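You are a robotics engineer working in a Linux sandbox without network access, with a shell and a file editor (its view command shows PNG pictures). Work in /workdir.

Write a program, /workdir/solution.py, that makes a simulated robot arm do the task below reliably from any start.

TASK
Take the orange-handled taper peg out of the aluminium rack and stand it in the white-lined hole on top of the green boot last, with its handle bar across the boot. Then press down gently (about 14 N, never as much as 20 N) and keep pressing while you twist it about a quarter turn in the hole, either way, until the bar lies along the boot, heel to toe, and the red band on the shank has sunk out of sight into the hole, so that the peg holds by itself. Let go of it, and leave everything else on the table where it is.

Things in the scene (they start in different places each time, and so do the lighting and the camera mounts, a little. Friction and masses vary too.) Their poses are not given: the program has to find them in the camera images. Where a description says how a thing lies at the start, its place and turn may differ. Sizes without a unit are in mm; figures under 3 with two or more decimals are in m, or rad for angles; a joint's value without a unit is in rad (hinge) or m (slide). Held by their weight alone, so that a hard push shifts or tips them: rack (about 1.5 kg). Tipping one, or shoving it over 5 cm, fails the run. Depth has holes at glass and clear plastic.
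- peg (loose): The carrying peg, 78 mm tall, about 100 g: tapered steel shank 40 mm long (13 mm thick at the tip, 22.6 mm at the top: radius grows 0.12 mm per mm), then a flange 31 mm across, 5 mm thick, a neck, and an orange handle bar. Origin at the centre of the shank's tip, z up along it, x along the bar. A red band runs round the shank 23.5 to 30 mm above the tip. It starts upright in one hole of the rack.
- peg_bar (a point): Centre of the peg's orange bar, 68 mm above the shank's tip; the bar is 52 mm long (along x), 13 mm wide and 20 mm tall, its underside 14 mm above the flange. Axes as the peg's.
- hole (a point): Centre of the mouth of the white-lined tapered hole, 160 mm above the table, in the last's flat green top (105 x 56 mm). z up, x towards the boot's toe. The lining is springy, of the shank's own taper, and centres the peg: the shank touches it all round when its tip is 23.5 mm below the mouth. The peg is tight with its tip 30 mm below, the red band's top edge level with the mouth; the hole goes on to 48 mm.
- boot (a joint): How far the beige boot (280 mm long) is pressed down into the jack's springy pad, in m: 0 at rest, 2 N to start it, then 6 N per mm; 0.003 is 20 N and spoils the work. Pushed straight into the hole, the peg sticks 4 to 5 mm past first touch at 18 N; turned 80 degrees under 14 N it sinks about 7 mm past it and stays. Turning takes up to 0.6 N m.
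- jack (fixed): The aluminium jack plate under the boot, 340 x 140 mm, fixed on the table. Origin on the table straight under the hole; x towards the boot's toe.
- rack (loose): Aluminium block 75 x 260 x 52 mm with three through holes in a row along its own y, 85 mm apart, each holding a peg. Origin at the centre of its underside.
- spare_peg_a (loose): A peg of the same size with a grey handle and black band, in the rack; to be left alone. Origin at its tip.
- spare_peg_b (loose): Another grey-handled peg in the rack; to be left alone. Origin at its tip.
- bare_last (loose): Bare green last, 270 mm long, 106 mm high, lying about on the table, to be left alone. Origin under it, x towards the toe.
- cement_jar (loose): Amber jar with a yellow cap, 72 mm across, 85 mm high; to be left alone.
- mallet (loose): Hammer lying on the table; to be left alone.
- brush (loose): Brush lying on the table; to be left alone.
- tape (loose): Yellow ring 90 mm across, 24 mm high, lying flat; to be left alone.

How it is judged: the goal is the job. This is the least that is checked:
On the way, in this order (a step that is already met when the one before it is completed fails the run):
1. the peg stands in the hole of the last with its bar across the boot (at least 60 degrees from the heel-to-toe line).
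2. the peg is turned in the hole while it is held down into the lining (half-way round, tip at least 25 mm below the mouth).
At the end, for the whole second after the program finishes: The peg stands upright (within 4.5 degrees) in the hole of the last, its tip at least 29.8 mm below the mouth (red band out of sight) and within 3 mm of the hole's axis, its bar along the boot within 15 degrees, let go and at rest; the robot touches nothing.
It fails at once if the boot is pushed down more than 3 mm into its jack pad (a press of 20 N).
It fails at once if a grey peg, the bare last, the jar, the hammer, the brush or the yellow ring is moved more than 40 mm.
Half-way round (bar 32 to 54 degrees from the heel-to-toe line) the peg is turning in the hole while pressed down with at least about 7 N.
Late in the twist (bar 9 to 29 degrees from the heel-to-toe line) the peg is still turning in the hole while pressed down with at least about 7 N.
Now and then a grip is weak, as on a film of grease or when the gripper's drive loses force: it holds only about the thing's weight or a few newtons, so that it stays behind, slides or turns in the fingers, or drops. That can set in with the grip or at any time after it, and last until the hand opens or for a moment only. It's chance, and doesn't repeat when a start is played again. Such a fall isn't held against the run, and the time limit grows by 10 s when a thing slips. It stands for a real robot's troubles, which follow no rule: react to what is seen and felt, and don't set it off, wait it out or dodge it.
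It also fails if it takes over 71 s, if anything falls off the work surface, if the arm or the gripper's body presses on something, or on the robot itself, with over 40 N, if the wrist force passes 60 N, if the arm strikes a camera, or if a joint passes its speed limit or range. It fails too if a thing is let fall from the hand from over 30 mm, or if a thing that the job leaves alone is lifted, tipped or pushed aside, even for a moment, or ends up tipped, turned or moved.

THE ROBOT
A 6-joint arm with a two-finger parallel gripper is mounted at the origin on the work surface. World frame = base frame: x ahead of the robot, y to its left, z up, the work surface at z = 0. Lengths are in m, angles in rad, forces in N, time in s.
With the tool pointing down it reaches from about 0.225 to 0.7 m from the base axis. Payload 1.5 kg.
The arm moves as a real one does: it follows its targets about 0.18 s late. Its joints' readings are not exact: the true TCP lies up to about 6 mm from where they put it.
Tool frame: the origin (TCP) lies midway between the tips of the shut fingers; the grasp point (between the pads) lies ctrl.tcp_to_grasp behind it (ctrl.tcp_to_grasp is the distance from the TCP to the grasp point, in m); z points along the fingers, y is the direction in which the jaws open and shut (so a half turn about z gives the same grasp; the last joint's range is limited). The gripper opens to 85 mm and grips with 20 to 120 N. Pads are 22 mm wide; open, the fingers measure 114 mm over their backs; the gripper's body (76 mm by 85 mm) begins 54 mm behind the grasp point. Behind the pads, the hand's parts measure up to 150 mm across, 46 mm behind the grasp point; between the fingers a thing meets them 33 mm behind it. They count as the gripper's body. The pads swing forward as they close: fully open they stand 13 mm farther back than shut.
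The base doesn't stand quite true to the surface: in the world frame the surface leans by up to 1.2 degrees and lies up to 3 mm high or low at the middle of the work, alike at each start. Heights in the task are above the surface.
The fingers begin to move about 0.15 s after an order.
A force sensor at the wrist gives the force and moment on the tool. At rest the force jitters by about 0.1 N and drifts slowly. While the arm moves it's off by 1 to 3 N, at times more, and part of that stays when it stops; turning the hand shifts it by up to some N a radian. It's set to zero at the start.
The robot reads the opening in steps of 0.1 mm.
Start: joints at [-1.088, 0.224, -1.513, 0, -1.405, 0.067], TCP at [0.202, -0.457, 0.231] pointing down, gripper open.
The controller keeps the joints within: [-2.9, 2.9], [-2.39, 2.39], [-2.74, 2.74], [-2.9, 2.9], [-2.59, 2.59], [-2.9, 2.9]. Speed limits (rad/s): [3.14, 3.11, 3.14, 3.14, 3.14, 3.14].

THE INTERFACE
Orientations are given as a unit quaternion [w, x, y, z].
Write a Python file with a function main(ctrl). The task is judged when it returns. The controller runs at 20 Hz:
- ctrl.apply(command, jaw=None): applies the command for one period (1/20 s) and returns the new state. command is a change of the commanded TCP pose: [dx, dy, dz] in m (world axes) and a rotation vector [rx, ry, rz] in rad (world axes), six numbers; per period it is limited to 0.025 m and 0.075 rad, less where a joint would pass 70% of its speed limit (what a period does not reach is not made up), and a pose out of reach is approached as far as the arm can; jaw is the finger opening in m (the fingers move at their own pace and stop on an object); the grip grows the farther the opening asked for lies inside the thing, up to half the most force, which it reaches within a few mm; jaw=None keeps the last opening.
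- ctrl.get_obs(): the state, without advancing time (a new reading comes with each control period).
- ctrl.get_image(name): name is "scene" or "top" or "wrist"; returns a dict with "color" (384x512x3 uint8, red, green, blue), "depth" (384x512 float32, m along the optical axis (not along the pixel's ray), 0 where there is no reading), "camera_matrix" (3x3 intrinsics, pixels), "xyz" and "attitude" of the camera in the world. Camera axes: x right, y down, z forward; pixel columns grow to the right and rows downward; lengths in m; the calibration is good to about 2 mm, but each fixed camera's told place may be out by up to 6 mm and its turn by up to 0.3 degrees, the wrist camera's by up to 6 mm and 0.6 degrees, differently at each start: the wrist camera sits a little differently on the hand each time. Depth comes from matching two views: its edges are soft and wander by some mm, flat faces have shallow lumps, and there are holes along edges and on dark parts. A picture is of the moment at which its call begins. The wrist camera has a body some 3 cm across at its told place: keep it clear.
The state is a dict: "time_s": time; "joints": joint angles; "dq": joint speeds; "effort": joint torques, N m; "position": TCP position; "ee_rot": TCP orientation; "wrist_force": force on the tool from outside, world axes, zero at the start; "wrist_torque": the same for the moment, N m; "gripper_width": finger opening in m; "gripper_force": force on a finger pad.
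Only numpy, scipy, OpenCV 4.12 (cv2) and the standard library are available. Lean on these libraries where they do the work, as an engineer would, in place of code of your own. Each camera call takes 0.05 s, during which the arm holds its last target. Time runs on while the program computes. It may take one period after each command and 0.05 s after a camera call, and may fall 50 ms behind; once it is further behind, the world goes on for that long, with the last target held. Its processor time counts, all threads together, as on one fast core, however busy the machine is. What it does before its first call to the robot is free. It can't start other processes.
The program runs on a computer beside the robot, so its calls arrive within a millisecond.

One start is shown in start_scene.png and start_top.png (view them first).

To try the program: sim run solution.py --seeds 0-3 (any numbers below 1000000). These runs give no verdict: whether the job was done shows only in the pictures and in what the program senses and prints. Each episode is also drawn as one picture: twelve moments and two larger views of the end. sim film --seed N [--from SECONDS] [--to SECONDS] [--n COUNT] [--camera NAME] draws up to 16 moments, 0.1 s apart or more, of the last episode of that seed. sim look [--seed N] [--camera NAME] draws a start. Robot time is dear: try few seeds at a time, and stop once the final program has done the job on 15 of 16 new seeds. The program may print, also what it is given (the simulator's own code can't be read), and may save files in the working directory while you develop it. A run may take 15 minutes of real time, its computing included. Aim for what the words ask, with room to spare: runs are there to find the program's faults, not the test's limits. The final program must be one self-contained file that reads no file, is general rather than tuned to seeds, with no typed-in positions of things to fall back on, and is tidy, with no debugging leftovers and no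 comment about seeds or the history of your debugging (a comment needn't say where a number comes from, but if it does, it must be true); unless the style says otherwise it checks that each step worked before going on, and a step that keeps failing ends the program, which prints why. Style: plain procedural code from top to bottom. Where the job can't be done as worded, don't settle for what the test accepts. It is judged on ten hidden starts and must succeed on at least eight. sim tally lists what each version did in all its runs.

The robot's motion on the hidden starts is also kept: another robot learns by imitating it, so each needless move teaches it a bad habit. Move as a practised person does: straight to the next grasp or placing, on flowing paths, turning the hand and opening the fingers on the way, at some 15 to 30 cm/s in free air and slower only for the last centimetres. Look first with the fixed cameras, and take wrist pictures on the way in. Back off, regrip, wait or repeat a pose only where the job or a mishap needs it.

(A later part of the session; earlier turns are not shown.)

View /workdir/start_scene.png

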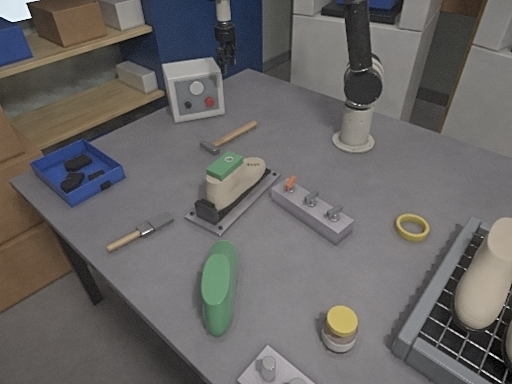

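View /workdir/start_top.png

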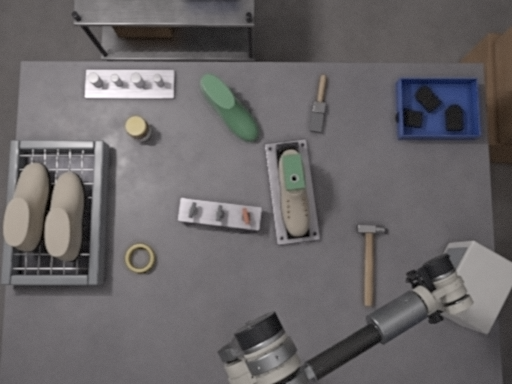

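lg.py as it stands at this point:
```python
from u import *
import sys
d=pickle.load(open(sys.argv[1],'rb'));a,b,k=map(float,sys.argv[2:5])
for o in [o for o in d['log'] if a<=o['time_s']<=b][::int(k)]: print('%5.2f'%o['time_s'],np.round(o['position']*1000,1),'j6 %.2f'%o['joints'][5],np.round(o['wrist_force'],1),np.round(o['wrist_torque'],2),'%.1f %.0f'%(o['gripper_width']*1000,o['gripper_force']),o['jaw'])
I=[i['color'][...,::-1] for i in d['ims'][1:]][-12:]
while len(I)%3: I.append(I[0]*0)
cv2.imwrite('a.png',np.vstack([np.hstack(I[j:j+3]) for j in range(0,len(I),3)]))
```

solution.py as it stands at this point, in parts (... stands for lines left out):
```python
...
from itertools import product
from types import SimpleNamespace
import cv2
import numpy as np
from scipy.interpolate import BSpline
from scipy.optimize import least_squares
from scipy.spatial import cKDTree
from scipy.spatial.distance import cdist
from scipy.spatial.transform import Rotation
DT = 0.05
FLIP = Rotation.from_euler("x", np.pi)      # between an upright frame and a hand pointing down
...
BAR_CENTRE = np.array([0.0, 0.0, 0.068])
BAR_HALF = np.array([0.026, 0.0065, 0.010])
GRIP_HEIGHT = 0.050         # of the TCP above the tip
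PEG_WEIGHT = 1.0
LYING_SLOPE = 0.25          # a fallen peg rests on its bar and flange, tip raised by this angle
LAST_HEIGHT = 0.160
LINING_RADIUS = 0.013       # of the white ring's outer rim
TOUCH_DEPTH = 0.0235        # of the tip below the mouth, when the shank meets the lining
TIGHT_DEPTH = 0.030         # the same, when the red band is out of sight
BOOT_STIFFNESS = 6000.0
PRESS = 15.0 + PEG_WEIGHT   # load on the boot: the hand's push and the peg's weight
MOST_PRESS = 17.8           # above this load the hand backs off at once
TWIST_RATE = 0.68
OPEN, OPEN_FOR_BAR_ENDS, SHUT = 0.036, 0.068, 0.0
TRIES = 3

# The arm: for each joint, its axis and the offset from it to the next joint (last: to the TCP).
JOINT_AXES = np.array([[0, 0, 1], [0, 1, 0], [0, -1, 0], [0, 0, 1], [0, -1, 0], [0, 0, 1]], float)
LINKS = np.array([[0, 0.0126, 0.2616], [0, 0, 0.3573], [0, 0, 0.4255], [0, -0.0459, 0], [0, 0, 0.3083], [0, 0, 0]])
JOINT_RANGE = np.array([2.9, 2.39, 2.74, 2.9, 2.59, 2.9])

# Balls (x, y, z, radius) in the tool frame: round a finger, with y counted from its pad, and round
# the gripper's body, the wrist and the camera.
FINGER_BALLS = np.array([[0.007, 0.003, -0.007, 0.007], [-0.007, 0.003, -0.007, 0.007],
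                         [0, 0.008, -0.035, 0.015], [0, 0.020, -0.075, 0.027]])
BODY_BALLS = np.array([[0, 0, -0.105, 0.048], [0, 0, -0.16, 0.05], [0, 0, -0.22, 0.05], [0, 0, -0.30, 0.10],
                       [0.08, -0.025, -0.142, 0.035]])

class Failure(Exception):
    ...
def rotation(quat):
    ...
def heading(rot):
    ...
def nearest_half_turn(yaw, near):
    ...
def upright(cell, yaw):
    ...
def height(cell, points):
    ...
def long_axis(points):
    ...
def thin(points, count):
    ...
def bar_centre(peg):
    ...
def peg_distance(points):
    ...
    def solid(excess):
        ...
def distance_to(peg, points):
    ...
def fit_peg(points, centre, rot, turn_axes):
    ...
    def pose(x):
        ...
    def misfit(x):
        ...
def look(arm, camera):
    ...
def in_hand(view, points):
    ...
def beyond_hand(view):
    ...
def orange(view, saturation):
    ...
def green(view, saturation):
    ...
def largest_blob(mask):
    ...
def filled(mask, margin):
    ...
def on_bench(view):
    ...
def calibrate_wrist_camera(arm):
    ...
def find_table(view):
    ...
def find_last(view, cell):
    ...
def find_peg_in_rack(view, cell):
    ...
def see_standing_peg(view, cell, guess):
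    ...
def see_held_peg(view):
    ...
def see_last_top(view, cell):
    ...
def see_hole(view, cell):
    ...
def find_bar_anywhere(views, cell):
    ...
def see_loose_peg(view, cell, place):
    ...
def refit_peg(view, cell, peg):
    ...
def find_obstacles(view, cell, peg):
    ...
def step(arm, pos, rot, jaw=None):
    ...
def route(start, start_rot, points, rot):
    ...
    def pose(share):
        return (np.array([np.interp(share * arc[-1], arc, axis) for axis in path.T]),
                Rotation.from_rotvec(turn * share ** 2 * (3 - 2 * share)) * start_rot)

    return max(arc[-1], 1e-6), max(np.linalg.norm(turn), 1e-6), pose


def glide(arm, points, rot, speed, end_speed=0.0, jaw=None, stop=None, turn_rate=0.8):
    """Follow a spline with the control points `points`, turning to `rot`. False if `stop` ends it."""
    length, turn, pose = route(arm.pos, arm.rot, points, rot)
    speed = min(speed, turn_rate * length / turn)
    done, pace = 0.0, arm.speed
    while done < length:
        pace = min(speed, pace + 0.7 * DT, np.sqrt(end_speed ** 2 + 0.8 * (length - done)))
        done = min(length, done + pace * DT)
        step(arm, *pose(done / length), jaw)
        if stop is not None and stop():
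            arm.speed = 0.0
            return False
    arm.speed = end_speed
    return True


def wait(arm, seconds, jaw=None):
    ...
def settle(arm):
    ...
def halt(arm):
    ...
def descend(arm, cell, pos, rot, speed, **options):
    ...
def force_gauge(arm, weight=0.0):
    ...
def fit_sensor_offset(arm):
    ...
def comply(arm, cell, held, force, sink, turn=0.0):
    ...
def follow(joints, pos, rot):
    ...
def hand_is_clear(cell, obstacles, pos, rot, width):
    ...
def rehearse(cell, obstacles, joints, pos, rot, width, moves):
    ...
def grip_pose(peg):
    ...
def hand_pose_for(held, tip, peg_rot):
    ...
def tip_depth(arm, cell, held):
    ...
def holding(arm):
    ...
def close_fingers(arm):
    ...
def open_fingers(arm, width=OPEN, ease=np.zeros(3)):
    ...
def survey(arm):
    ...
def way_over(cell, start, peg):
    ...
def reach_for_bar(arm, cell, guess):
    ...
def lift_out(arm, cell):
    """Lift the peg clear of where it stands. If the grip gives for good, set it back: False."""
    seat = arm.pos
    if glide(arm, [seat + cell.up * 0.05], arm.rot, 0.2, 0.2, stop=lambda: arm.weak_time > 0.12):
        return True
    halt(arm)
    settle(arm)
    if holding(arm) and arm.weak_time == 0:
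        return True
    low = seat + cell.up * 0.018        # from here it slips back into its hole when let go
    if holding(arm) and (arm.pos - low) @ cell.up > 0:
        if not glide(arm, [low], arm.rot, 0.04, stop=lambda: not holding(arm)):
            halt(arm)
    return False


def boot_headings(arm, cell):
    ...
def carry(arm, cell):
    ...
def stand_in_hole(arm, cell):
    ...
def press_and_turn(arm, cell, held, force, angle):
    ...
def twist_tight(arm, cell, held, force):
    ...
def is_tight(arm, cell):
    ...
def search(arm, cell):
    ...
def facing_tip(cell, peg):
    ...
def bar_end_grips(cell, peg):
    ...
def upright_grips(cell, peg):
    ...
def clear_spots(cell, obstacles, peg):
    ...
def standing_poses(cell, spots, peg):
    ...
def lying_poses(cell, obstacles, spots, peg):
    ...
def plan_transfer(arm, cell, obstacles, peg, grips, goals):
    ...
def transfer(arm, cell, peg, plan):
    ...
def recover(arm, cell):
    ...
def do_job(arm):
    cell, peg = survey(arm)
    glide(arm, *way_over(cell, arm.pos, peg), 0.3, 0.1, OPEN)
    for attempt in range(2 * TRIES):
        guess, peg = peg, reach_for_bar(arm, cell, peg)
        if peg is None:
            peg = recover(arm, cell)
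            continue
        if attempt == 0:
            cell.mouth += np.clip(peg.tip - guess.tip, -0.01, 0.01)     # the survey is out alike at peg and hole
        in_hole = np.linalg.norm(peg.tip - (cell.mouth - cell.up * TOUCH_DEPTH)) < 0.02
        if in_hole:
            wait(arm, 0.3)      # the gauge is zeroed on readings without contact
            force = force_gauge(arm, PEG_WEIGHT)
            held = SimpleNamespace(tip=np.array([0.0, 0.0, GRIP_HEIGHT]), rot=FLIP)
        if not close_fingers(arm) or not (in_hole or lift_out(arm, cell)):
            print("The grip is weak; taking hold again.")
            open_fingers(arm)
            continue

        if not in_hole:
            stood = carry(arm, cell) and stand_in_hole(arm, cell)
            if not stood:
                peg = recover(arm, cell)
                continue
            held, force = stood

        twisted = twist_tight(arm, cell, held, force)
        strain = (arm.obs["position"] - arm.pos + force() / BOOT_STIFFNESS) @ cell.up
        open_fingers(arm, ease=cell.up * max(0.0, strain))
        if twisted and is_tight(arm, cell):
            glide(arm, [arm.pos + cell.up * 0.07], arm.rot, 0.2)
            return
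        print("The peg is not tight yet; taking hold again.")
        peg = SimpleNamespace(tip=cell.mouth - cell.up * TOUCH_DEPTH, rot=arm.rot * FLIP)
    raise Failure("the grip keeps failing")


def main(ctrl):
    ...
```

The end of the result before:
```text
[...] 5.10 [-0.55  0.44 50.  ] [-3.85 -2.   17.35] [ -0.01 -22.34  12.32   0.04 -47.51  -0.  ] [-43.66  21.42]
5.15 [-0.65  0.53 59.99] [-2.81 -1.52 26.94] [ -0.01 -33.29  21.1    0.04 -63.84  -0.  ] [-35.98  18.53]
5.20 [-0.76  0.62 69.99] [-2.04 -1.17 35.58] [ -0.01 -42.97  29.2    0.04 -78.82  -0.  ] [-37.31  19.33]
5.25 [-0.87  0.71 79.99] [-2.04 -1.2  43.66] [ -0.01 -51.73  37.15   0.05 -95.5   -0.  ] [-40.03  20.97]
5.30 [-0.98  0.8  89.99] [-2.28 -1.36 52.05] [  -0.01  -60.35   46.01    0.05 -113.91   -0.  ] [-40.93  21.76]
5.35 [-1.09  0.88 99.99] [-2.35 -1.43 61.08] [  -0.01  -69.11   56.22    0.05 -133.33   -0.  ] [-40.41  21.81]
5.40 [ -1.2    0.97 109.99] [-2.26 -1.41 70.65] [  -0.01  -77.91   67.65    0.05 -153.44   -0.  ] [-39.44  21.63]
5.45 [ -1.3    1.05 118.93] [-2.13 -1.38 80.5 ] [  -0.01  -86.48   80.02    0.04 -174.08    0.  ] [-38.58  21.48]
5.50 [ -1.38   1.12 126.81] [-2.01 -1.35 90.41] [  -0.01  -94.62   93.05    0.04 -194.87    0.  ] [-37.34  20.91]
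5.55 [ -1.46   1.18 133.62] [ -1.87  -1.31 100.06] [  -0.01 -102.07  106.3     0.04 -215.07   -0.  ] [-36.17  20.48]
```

```bash
cd /workdir && cp solution.py v21.py && python3 - <<'E'
s=open('traced.py').read()
def rep(a,b):
    global s
    assert s.count(a)==1,a
    s=s.replace(a,b)
rep("stop=None, turn_rate=0.8):","stop=None, turn_rate=0.8, accel=0.7):")
rep("pace + 0.7 * DT","pace + accel * DT")
rep("""    if glide(arm, [seat + cell.up * 0.05], arm.rot, 0.2, 0.2, stop=lambda: arm.weak_time > 0.12):
""","""    # A brisk start would swing the hand sideways and drag the rack along.
    if glide(arm, [seat + cell.up * 0.05], arm.rot, 0.12, 0.12, stop=lambda: arm.weak_time > 0.12, accel=0.14):
""")
open('traced.py','w').write(s)
s=''.join(l for l in s.splitlines(True) if 'TRACE(' not in l)
open('solution.py','w').write(s)
s=s.replace("""        if not in_hole:
            stood = carry""","""        glide(arm, [arm.pos + cell.up * 0.06], arm.rot, 0.3)
        return
        if not in_hole:
            stood = carry""")
open('pick.py','w').write(s+open('wrap.txt').read())
E
diff v21.py solution.py; sim run pick.py --seeds 14 | grep -v drawn; sim tally | tail -1; f=$(ls -t d/r_*.pkl|head -1); python3 lg.py $f 3.9 5.6 1
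```

```text
411c411
< def glide(arm, points, rot, speed, end_speed=0.0, jaw=None, stop=None, turn_rate=0.8):
---
> def glide(arm, points, rot, speed, end_speed=0.0, jaw=None, stop=None, turn_rate=0.8, accel=0.7):
417c417
<         pace = min(speed, pace + 0.7 * DT, np.sqrt(end_speed ** 2 + 0.8 * (length - done)))
---
>         pace = min(speed, pace + accel * DT, np.sqrt(end_speed ** 2 + 0.8 * (length - done)))
606c606,607
<     if glide(arm, [seat + cell.up * 0.05], arm.rot, 0.2, 0.2, stop=lambda: arm.weak_time > 0.12):
---
>     # A brisk start would swing the hand sideways and drag the rack along.
>     if glide(arm, [seat + cell.up * 0.05], arm.rot, 0.12, 0.12, stop=lambda: arm.weak_time > 0.12, accel=0.14):
seed 14: ran (6.9 s)
  peaks (forces smoothed over 0.04 s; joint_speed as a share of its limit): {'wrist_N': 6.04, 'joint_speed': 0.26}
  printed:
    Done.
    d/r_229521121.pkl
1 run
The program as it stands hasn't run.
 3.90 [525.7 218.2  66.1] j6 -0.09 [ 0.6  0.8 -0.2] [ 0.02  0.02 -0.02] 36.0 0 None
 3.95 [525.8 218.1  65. ] j6 -0.09 [ 0.7  0.6 -0.3] [-0.    0.01 -0.02] 36.0 0 0.0
 4.00 [526.  218.1  64.5] j6 -0.09 [ 0.7  0.6 -0. ] [ 0.01  0.01 -0.02] 36.0 0 0.0
 4.05 [526.1 218.1  64.4] j6 -0.09 [0.7 0.4 0.1] [ 0.    0.02 -0.01] 36.0 0 0.0
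 4.10 [526.3 218.2  64.4] j6 -0.09 [0.7 0.6 0. ] [ 0.01  0.01 -0.01] 30.0 0 0.0
 4.15 [526.3 218.1  64.3] j6 -0.09 [0.6 0.6 0.1] [ 0.01  0.02 -0.02] 22.8 0 0.0
 4.20 [526.3 218.1  64.3] j6 -0.09 [0.6 0.5 0. ] [ 0.02  0.01 -0.04] 15.2 0 0.0
 4.25 [526.4 218.1  64.4] j6 -0.09 [0.2 0.9 6.4] [0.02 0.13 0.  ] 12.1 61 0.0
 4.30 [526.4 218.1  64.4] j6 -0.09 [-0.1  1.1  6.2] [ 0.07  0.12 -0.02] 12.1 61 None
 4.35 [526.4 218.1  64.4] j6 -0.09 [0.  1.1 6.2] [ 0.1   0.13 -0.02] 12.1 61 None
 4.40 [526.4 218.1  64.4] j6 -0.09 [-0.   1.   6.2] [ 0.07  0.11 -0.02] 12.1 61 None
 4.45 [526.4 218.1  64.4] j6 -0.09 [-0.1  1.1  6.3] [ 0.07  0.12 -0.01] 12.1 61 None
 4.50 [526.4 218.1  64.4] j6 -0.09 [0.  1.1 6.4] [ 0.05  0.12 -0.03] 12.1 61 None
 4.55 [526.4 218.1  64.4] j6 -0.09 [0.1 1.  6.1] [ 0.07  0.13 -0.  ] 12.1 61 None
 4.60 [526.4 218.1  64.4] j6 -0.09 [-0.1  1.   6.3] [ 0.07  0.11 -0.02] 12.1 61 None
 4.65 [526.2 217.9  64.4] j6 -0.09 [2.  1.3 2.9] [ 0.11 -0.2   0.  ] 12.1 61 None
 4.70 [525.  217.4  64.9] j6 -0.09 [ 3.   2.7 -1.8] [ 0.47 -0.44 -0.02] 12.1 60 None
 4.75 [523.9 216.8  66.4] j6 -0.09 [ 2.1  1.6 -1.8] [ 0.24 -0.27 -0.01] 12.1 60 None
 4.80 [523.2 216.5  69.3] j6 -0.09 [ 1.   1.5 -1.9] [ 0.13 -0.16 -0.01] 12.1 60 None
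 4.85 [523.3 216.5  73.4] j6 -0.09 [ 0.5  0.4 -1.5] [-0.    0.05 -0.03] 12.1 60 None
 4.90 [523.9 216.8  78.2] j6 -0.09 [ 0.4  0.5 -1.4] [ 0.    0.   -0.03] 12.1 60 None
 4.95 [524.6 217.1  83.1] j6 -0.09 [ 0.7  0.5 -1.6] [ 0.01 -0.02 -0.  ] 12.1 60 None
 5.00 [525.1 217.3  88. ] j6 -0.09 [ 0.2  0.2 -1.5] [ 0.02  0.01 -0.01] 12.1 60 None
 5.05 [525.3 217.4  93. ] j6 -0.09 [ 0.8  0.1 -2.1] [ 0.02 -0.   -0.01] 12.1 60 None
 5.10 [525.5 217.5  98.1] j6 -0.09 [ 1.4  0.2 -1.4] [ 0.    0.01 -0.01] 12.1 60 None
 5.15 [525.7 217.5 103.3] j6 -0.09 [ 1.2  0.2 -1.3] [-0.    0.   -0.03] 12.1 60 None
 5.20 [525.8 217.6 108.2] j6 -0.09 [ 0.8  0.2 -1.4] [ 0.   -0.01 -0.02] 12.1 60 None
 5.25 [525.6 217.5 113.6] j6 -0.09 [ 1.1  0.4 -1.9] [ 0.    0.   -0.02] 12.1 60 None
 5.30 [525.4 217.3 120.2] j6 -0.09 [ 0.1  0.3 -2.8] [-0.    0.   -0.02] 12.1 60 None
 5.35 [525.4 217.3 128. ] j6 -0.09 [ 1.  -0.1 -1.6] [ 0.    0.02 -0.02] 12.1 60 None
 5.40 [525.6 217.4 136.4] j6 -0.09 [ 0.7 -0.1 -1.5] [ 0.01  0.01 -0.02] 12.1 60 None
 5.45 [525.9 217.5 144.5] j6 -0.09 [ 0.  -0.2 -1. ] [ 0.    0.   -0.01] 12.1 60 None
 5.50 [526.  217.5 151.8] j6 -0.09 [ 0.1  0.6 -1.2] [-0.01 -0.01  0.  ] 12.1 60 None
 5.55 [526.  217.5 158.2] j6 -0.09 [ 1.2 -0.  -1. ] [ 0.01 -0.01  0.  ] 12.1 60 None
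 5.60 [526.  217.5 163.5] j6 -0.09 [ 1.2  0.3 -1.4] [-0.   -0.   -0.02] 12.1 60 None
```

```bash
cd /workdir && python3 - <<'E'
import pickle,glob,os,numpy as np
np.set_printoptions(precision=1,suppress=True,linewidth=220)
seen=set()
for f in sorted(glob.glob('d/r_*.pkl'),key=os.path.getmtime)[::-1]:
    try: L=pickle.load(open(f,'rb'))['log']
    except Exception: continue
    i=next((i for i,o in enumerate(L) if o['gripper_force']>40),None)
    if i is None or len(L)<i+16: continue
    p=L[i]['position'];r=np.hypot(*p[:2]);key=(round(p[0],2),round(p[1],2))
    if key in seen or abs(L[i+1]['cmd'][2]-.00175)>2e-4: continue
    seen.add(key);u=p[:2]/r
    P=np.array([o['position']-p for o in L[i+3:i+14]])*1e3
    q=np.array([o['joints']-L[i]['joints'] for o in L[i+3:i+14]])*1e3
    print('r %.2f'%r,'rad',P[:,:2]@u,'tilt',(q[:,1]-q[:,2]-q[:,4])[1:8],'h',P[2:7,2])
E
```

```text
r 0.57 rad [-0.  -0.  -1.1 -3.1 -4.4 -4.3 -3.2 -2.3 -2.4 -2.6 -2.7] tilt [ 0.   3.1  8.8 12.9 12.9  9.4  6.7] h [ 0.3  2.7  8.6 17.3 26.9]
r 0.53 rad [ 0.   0.  -1.2 -3.2 -4.4 -4.4 -3.4 -2.7 -2.9 -3.4 -3.7] tilt [-0.   3.2  8.8 12.4 12.5  9.6  7.3] h [ 0.5  3.1  9.1 17.8 27.1]
r 0.49 rad [-0.  -0.  -1.4 -3.3 -4.6 -4.6 -3.7 -3.1 -3.2 -3.5 -3.6] tilt [ 0.   3.8  8.8 12.5 12.5  9.8  7.6] h [ 0.7  3.6  9.7 18.2 27.2]
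r 0.53 rad [-0.  -0.  -1.2 -3.2 -4.4 -4.4 -3.5 -2.8 -3.  -3.4 -3.7] tilt [-0.   3.3  8.7 12.4 12.6  9.7  7.4] h [ 0.5  3.1  9.1 17.7 27. ]
r 0.53 rad [ 0.  -0.  -1.2 -2.8 -4.3 -4.5 -3.6 -3.  -3.1 -3.6 -3.8] tilt [-0.   3.5  7.6 12.  12.8 10.2  8. ] h [ 0.5  3.3  9.3 17.9 27.1]
r 0.60 rad [-0.  -0.  -1.  -2.5 -4.1 -4.3 -3.3 -2.4 -2.4 -2.9 -3.4] tilt [ 0.   2.9  7.2 12.2 13.1  9.9  6.8] h [ 0.2  2.5  8.3 17.1 26.8]
r 0.65 rad [-0.  -0.  -1.1 -3.2 -4.2 -4.  -2.7 -1.6 -1.4 -1.7 -2. ] tilt [-0.   3.5  9.8 13.5 13.   9.   5.2] h [ 0.1  2.2  8.  17.  27.3]
r 0.67 rad [-0.  -0.  -0.9 -2.8 -4.3 -4.2 -3.  -1.8 -1.5 -1.8 -2.2] tilt [ 0.   2.6  8.6 13.7 13.8  9.9  5.8] h [ 0.1  2.2  7.9 16.8 27.1]
r 0.58 rad [ 0.   0.  -1.  -3.  -4.4 -4.3 -3.2 -2.4 -2.5 -3.  -3.2] tilt [-0.   2.9  8.5 12.7 12.8  9.4  6.6] h [ 0.3  2.6  8.4 17.2 26.8]
r 0.50 rad [ 0.  -0.  -1.1 -2.9 -4.4 -4.5 -3.6 -2.9 -3.1 -3.6 -3.8] tilt [-0.   2.9  7.8 12.5 12.9 10.2  8.2] h [ 0.6  3.5  9.5 18.  27.1]
r 0.54 rad [-0.  -0.  -1.3 -2.8 -4.2 -4.3 -3.5 -2.8 -3.  -3.3 -3.5] tilt [-0.   3.6  7.7 11.7 12.5  9.8  7.5] h [ 0.5  3.2  9.3 17.9 27.2]
r 0.50 rad [ 0.   0.  -0.7 -2.8 -4.5 -4.5 -3.6 -2.9 -3.1 -3.6 -3.9] tilt [ 0.   1.9  7.7 12.8 13.1 10.4  8.4] h [ 0.7  3.6  9.7 18.2 27.3]
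r 0.60 rad [-0.  -0.  -1.3 -3.4 -4.2 -3.9 -2.3 -1.1 -0.8 -0.6  0.2] tilt [ 0.   3.9  9.9 12.2 11.4  5.9  0.1] h [ 0.2  2.8  8.9 17.9 26.7]
r 0.54 rad [ 0.   0.  -1.2 -2.7 -4.2 -4.4 -3.4 -2.7 -2.9 -3.4 -4. ] tilt [-0.   3.3  7.5 12.  12.7  9.9  7.6] h [ 0.5  3.2  9.2 17.8 27.1]
r 0.60 rad [ 0.  -0.  -1.1 -3.  -3.9 -3.7 -2.1 -0.8 -0.7 -0.7 -0.5] tilt [ 0.   3.2  8.9 11.9 11.8  6.4  0.6] h [ 0.1  2.5  8.5 17.5 26.3]
r 0.50 rad [-0.  -0.  -1.4 -3.4 -4.7 -4.1 -2.9 -1.8 -1.7 -1.7 -1.6] tilt [-0.   3.9  9.2 12.7 11.2  6.7  1.5] h [ 0.7  3.6  9.8 18.4 26.3]
r 0.59 rad [ 0.   0.  -1.  -2.9 -4.4 -4.4 -3.2 -2.4 -2.6 -3.1 -3.4] tilt [-0.   3.   8.3 12.8 13.   9.5  6.7] h [ 0.2  2.6  8.4 17.2 27. ]
r 0.44 rad [-0.  -0.  -1.4 -3.2 -4.5 -4.6 -4.  -3.4 -3.6 -4.  -4. ] tilt [ 0.   3.8  8.3 12.1 12.5 10.4  8.6] h [ 0.9  4.2 10.4 18.6 27.3]
```

```bash
cd /workdir && python3 - <<'E'
s=open('traced.py').read()
def rep(a,b):
    global s
    assert s.count(a)==1,a
    s=s.replace(a,b)
rep("stop=None, turn_rate=0.8, accel=0.7):","stop=None, turn_rate=0.8):")
rep("pace + accel * DT","pace + 0.7 * DT")
rep("""    seat = arm.pos
    # A brisk start would swing the hand sideways and drag the rack along.
    if glide(arm, [seat + cell.up * 0.05], arm.rot, 0.12, 0.12, stop=lambda: arm.weak_time > 0.12, accel=0.14):
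""","""    seat, rot = arm.pos, arm.rot
    # Shoulder and elbow stick as a lift begins: hold the wrist back, or the peg swings and drags the rack.
    hold_back = Rotation.from_rotvec(WRIST_LEAD * np.cross(seat, cell.up) / np.hypot(*seat[:2]))
    wrist = seat + cell.up * LINKS[4, 2]
    glide(arm, [wrist + hold_back.apply(seat - wrist) + cell.up * 0.0095], hold_back * rot, 0.2, 0.1)
    if glide(arm, [seat + cell.up * 0.05], rot, 0.2, 0.2, stop=lambda: arm.weak_time > 0.12):
""")
rep("glide(arm, [low], arm.rot, 0.04","glide(arm, [low], rot, 0.04")
rep("""2.59, 2.9])
""","""2.59, 2.9])
WRIST_LEAD = 0.012          # how far the wrist joint runs ahead of the others as a lift begins
""")
open('traced.py','w').write(s)
s=''.join(l for l in s.splitlines(True) if 'TRACE(' not in l)
open('solution.py','w').write(s)
s=s.replace("""        if not in_hole:
            stood = carry""","""        glide(arm, [arm.pos + cell.up * 0.06], arm.rot, 0.3)
        return
        if not in_hole:
            stood = carry""")
open('pick.py','w').write(s+open('wrap.txt').read())
E
diff v21.py solution.py; sim run pick.py --seeds 14 | grep -v drawn; sim tally | tail -3; f=$(ls -t d/r_*.pkl|head -1); python3 lg.py $f 4.15 5.1 1
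```

```text
43a44
> WRIST_LEAD = 0.012          # how far the wrist joint runs ahead of the others as a lift begins
605,606c606,611
<     seat = arm.pos
<     if glide(arm, [seat + cell.up * 0.05], arm.rot, 0.2, 0.2, stop=lambda: arm.weak_time > 0.12):
---
>     seat, rot = arm.pos, arm.rot
>     # Shoulder and elbow stick as a lift begins: hold the wrist back, or the peg swings and drags the rack.
>     hold_back = Rotation.from_rotvec(WRIST_LEAD * np.cross(seat, cell.up) / np.hypot(*seat[:2]))
>     wrist = seat + cell.up * LINKS[4, 2]
>     glide(arm, [wrist + hold_back.apply(seat - wrist) + cell.up * 0.0095], hold_back * rot, 0.2, 0.1)
>     if glide(arm, [seat + cell.up * 0.05], rot, 0.2, 0.2, stop=lambda: arm.weak_time > 0.12):
614c619
<         if not glide(arm, [low], arm.rot, 0.04, stop=lambda: not holding(arm)):
---
>         if not glide(arm, [low], rot, 0.04, stop=lambda: not holding(arm)):
seed 14: ran (6.45 s)
  peaks (forces smoothed over 0.04 s; joint_speed as a share of its limit): {'wrist_N': 6.03, 'joint_speed': 0.26}
  printed:
    Done.
    d/r_229596376.pkl
1 run
version 26, pick.py: 1 runs, on seeds 14; peak wrist force 6 N, highest fall 0 mm, largest shift of a thing to be left alone 2 mm
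version 27, pick.py: 1 runs, on seeds 14; peak wrist force 6 N, highest fall 0 mm, largest shift of a thing to be left alone 0 mm
The program as it stands hasn't run.
 4.15 [526.3 218.1  64.3] j6 -0.09 [0.6 0.6 0.1] [ 0.01  0.02 -0.02] 22.8 0 0.0
 4.20 [526.3 218.1  64.3] j6 -0.09 [0.6 0.5 0. ] [ 0.02  0.01 -0.04] 15.2 0 0.0
 4.25 [526.4 218.1  64.4] j6 -0.09 [0.2 0.9 6.4] [0.02 0.13 0.  ] 12.1 61 0.0
 4.30 [526.4 218.1  64.4] j6 -0.09 [-0.1  1.1  6.2] [ 0.07  0.12 -0.02] 12.1 61 None
 4.35 [526.4 218.1  64.4] j6 -0.09 [0.  1.1 6.2] [ 0.1   0.13 -0.02] 12.1 61 None
 4.40 [526.4 218.1  64.4] j6 -0.09 [-0.   1.   6.2] [ 0.07  0.11 -0.02] 12.1 61 None
 4.45 [526.4 218.1  64.4] j6 -0.09 [-0.1  1.1  6.3] [ 0.07  0.12 -0.01] 12.1 61 None
 4.50 [526.4 218.1  64.5] j6 -0.09 [-0.1  0.3 -2. ] [-0.04  0.07 -0.03] 12.1 60 None
 4.55 [525.8 217.7  66.5] j6 -0.09 [ 0.9  0.9 -3. ] [ 0.01  0.   -0.  ] 12.1 60 None
 4.60 [524.4 217.1  71.6] j6 -0.09 [ 1.   1.6 -2.6] [ 0.21 -0.15 -0.03] 12.1 60 None
 4.65 [524.3 216.9  80. ] j6 -0.09 [ 0.7  0.5 -2.1] [ 0.02  0.03 -0.  ] 12.1 60 None
 4.70 [524.7 217.1  89.4] j6 -0.09 [ 0.5  0.3 -1.4] [ 0.01 -0.01 -0.03] 12.1 60 None
 4.75 [525.  217.2  98.3] j6 -0.09 [ 1.2  0.5 -1. ] [ 0.01 -0.02 -0.01] 12.1 60 None
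 4.80 [524.7 217.1 107. ] j6 -0.09 [ 0.2  1.1 -1.5] [ 0.   -0.01 -0.01] 12.1 60 None
 4.85 [524.4 216.9 115.9] j6 -0.09 [ 0.5  0.6 -1.4] [ 0.    0.04 -0.03] 12.1 60 None
 4.90 [524.4 216.8 125. ] j6 -0.09 [ 0.2  0.6 -1.2] [ 0.    0.01 -0.03] 12.1 60 None
 4.95 [524.5 216.9 133.8] j6 -0.09 [ 0.6  0.5 -1.4] [ 0.01 -0.01 -0.  ] 12.1 60 None
 5.00 [524.6 216.9 141.9] j6 -0.09 [ 0.1  0.1 -1.1] [ 0.02  0.01 -0.01] 12.1 60 None
 5.05 [524.7 216.9 149. ] j6 -0.09 [ 0.8  0.1 -1.9] [ 0.02 -0.   -0.01] 12.1 60 None
 5.10 [524.7 216.9 155.5] j6 -0.09 [ 1.4  0.2 -1. ] [ 0.    0.01 -0.01] 12.1 60 None
```

```bash
cd /workdir && sed -i 's/^WRIST_LEAD = 0.012 .*/WRIST_LEAD = 0.014          # about how far the wrist joint runs ahead of the others as a lift begins/' traced.py && grep -v 'TRACE(' traced.py > solution.py && sim film --seed 207 --from 8.5 --to 16 --n 16 --camera wrist && cp $(ls -t pics/part*207*|head -1) b.png; sim run solution.py --seeds 300-303 | grep -v "drawn\|printed"; sim tally | tail -1
```

View /workdir/b.png

```text
picture: /workdir/pics/part_2_207.png
seed 300: ran (15.45 s)
  peaks (forces smoothed over 0.04 s; joint_speed as a share of its limit): {'wrist_N': 15.76, 'joint_speed': 0.28}
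    Tip 30.2 mm below the mouth, bar 1 degrees off the boot's line.
    Done.
seed 301: ran (18.0 s)
  peaks (forces smoothed over 0.04 s; joint_speed as a share of its limit): {'wrist_N': 16.1, 'joint_speed': 0.52}
    The tip is only 30.1 mm deep; working it in.
    Tip 30.8 mm below the mouth, bar 1 degrees off the boot's line.
    Done.
seed 302: ran (14.45 s)
  peaks (forces smoothed over 0.04 s; joint_speed as a share of its limit): {'wrist_N': 15.67, 'joint_speed': 0.43}
    Tip 30.4 mm below the mouth, bar 1 degrees off the boot's line.
    Done.
seed 303: ran (14.6 s)
  peaks (forces smoothed over 0.04 s; joint_speed as a share of its limit): {'wrist_N': 14.75, 'joint_speed': 0.26}
    Tip 30.6 mm below the mouth, bar 1 degrees off the boot's line.
    Done.
4 run
version 28, solution.py as it stands: 4 runs, on seeds 300-303; peak wrist force 16 N, highest fall 0 mm, largest shift of a thing to be left alone 1 mm
```

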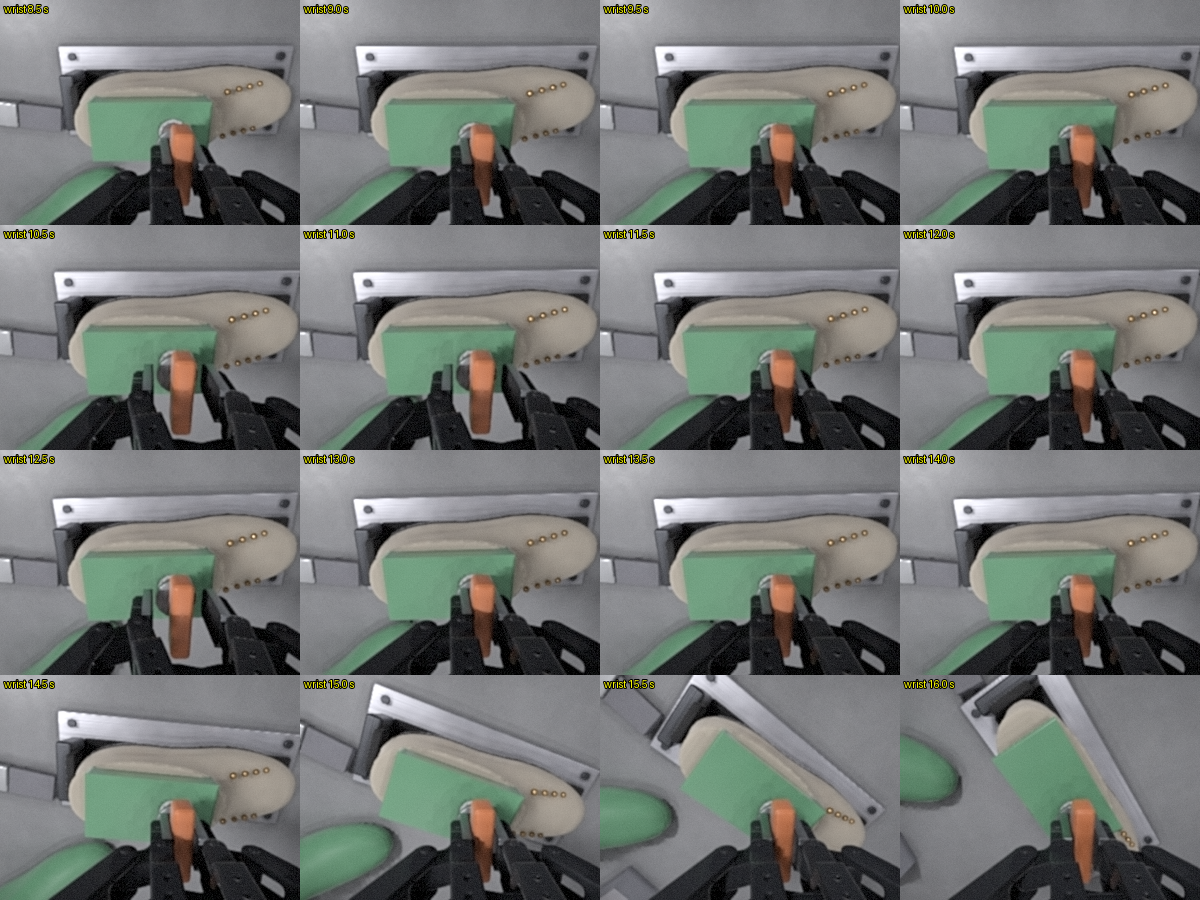

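```bash
cd /workdir && sim run solution.py --seeds 304-309 | grep -v "drawn\|printed"; sim tally | tail -1
```

```text
seed 304: ran (17.3 s)
  peaks (forces smoothed over 0.04 s; joint_speed as a share of its limit): {'wrist_N': 16.0, 'joint_speed': 0.5}
    The tip is only 30.1 mm deep; working it in.
    Tip 30.8 mm below the mouth, bar 1 degrees off the boot's line.
    Done.
seed 305: ran (17.0 s)
  peaks (forces smoothed over 0.04 s; joint_speed as a share of its limit): {'wrist_N': 16.23, 'joint_speed': 0.43}
    The tip is only 30.0 mm deep; working it in.
    Tip 30.8 mm below the mouth, bar 1 degrees off the boot's line.
    Done.
seed 306: ran (15.3 s)
  peaks (forces smoothed over 0.04 s; joint_speed as a share of its limit): {'wrist_N': 15.28, 'joint_speed': 0.22}
    Tip 30.5 mm below the mouth, bar 1 degrees off the boot's line.
    Done.
seed 307: ran (15.45 s)
  peaks (forces smoothed over 0.04 s; joint_speed as a share of its limit): {'wrist_N': 15.52, 'joint_speed': 0.24}
    Tip 30.2 mm below the mouth, bar 2 degrees off the boot's line.
    Done.
seed 308: ran (16.25 s)
  peaks (forces smoothed over 0.04 s; joint_speed as a share of its limit): {'wrist_N': 16.77, 'joint_speed': 0.43}
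    Tip 30.8 mm below the mouth, bar 1 degrees off the boot's line.
    Done.
seed 309: ran (18.05 s)
  peaks (forces smoothed over 0.04 s; joint_speed as a share of its limit): {'wrist_N': 16.55, 'joint_speed': 0.25}
    The tip is only 29.9 mm deep; working it in.
    Tip 30.5 mm below the mouth, bar 1 degrees off the boot's line.
    Done.
6 run
version 28, solution.py as it stands: 10 runs, on seeds 300-309; peak wrist force 17 N, highest fall 0 mm, largest shift of a thing to be left alone 1 mm
```

```bash
cd /workdir && sim run solution.py --seeds 310-315 | grep -v "printed"; sim tally | tail -1; awk 'length>120' solution.py | wc -l; grep -n -i "trace\|seed\|pickle\|open(" solution.py; cp $(ls -t pics/film*_315.png | head -1) b.png
```

View /workdir/b.png

```text
seed 310: ran (19.15 s)
  peaks (forces smoothed over 0.04 s; joint_speed as a share of its limit): {'wrist_N': 16.01, 'joint_speed': 0.27}
    The tip is only 30.1 mm deep; working it in.
    Tip 30.9 mm below the mouth, bar 1 degrees off the boot's line.
    Done.
seed 311: ran (15.45 s)
  peaks (forces smoothed over 0.04 s; joint_speed as a share of its limit): {'wrist_N': 15.16, 'joint_speed': 0.27}
    Tip 30.4 mm below the mouth, bar 1 degrees off the boot's line.
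    Done.
seed 312: ran (15.55 s)
  peaks (forces smoothed over 0.04 s; joint_speed as a share of its limit): {'wrist_N': 15.85, 'joint_speed': 0.49}
    Tip 30.7 mm below the mouth, bar 0 degrees off the boot's line.
    Done.
seed 313: ran (15.85 s)
  peaks (forces smoothed over 0.04 s; joint_speed as a share of its limit): {'wrist_N': 15.36, 'joint_speed': 0.47}
    Tip 30.3 mm below the mouth, bar 1 degrees off the boot's line.
    Done.
seed 314: ran (15.05 s)
  peaks (forces smoothed over 0.04 s; joint_speed as a share of its limit): {'wrist_N': 15.54, 'joint_speed': 0.41}
    Tip 31.1 mm below the mouth, bar 1 degrees off the boot's line.
    Done.
seed 315: ran (19.6 s)
  peaks (forces smoothed over 0.04 s; joint_speed as a share of its limit): {'wrist_N': 16.64, 'joint_speed': 0.26}
    The tip is only 29.9 mm deep; working it in.
    Tip 30.5 mm below the mouth, bar 1 degrees off the boot's line.
    Done.
seed 310 drawn, picture: /workdir/pics/film_99_310.png
seed 311 drawn, picture: /workdir/pics/film_99_311.png
seed 312 drawn, picture: /workdir/pics/film_99_312.png
seed 313 drawn, picture: /workdir/pics/film_99_313.png
seed 314 drawn, picture: /workdir/pics/film_99_314.png
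seed 315 drawn, picture: /workdir/pics/film_99_315.png
6 run
version 28, solution.py as it stands: 16 runs, on seeds 300-315; peak wrist force 17 N, highest fall 0 mm, largest shift of a thing to be left alone 1 mm
0
```

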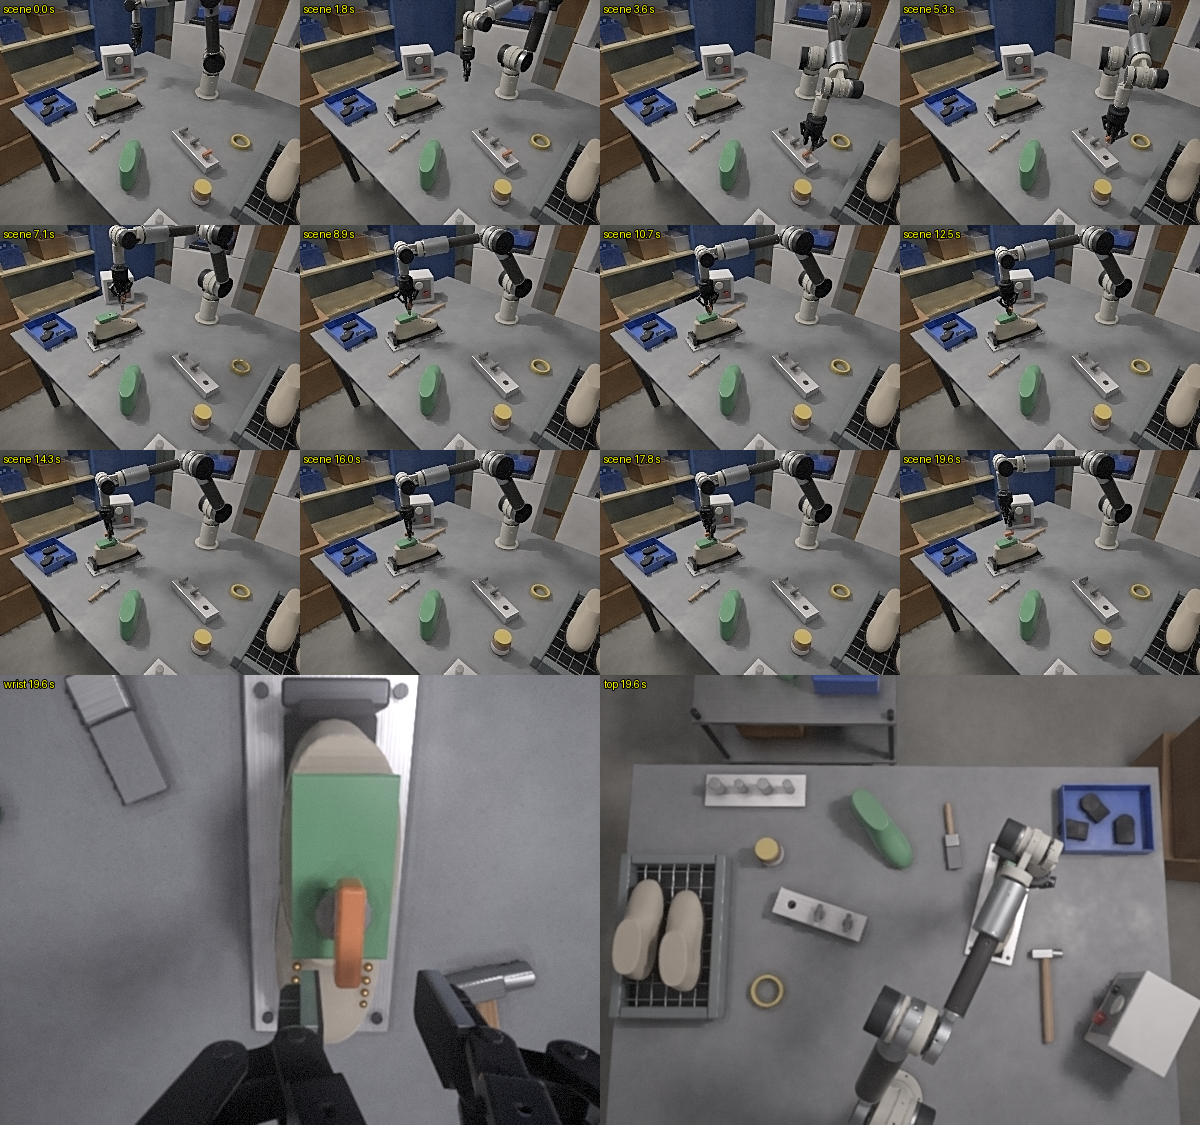

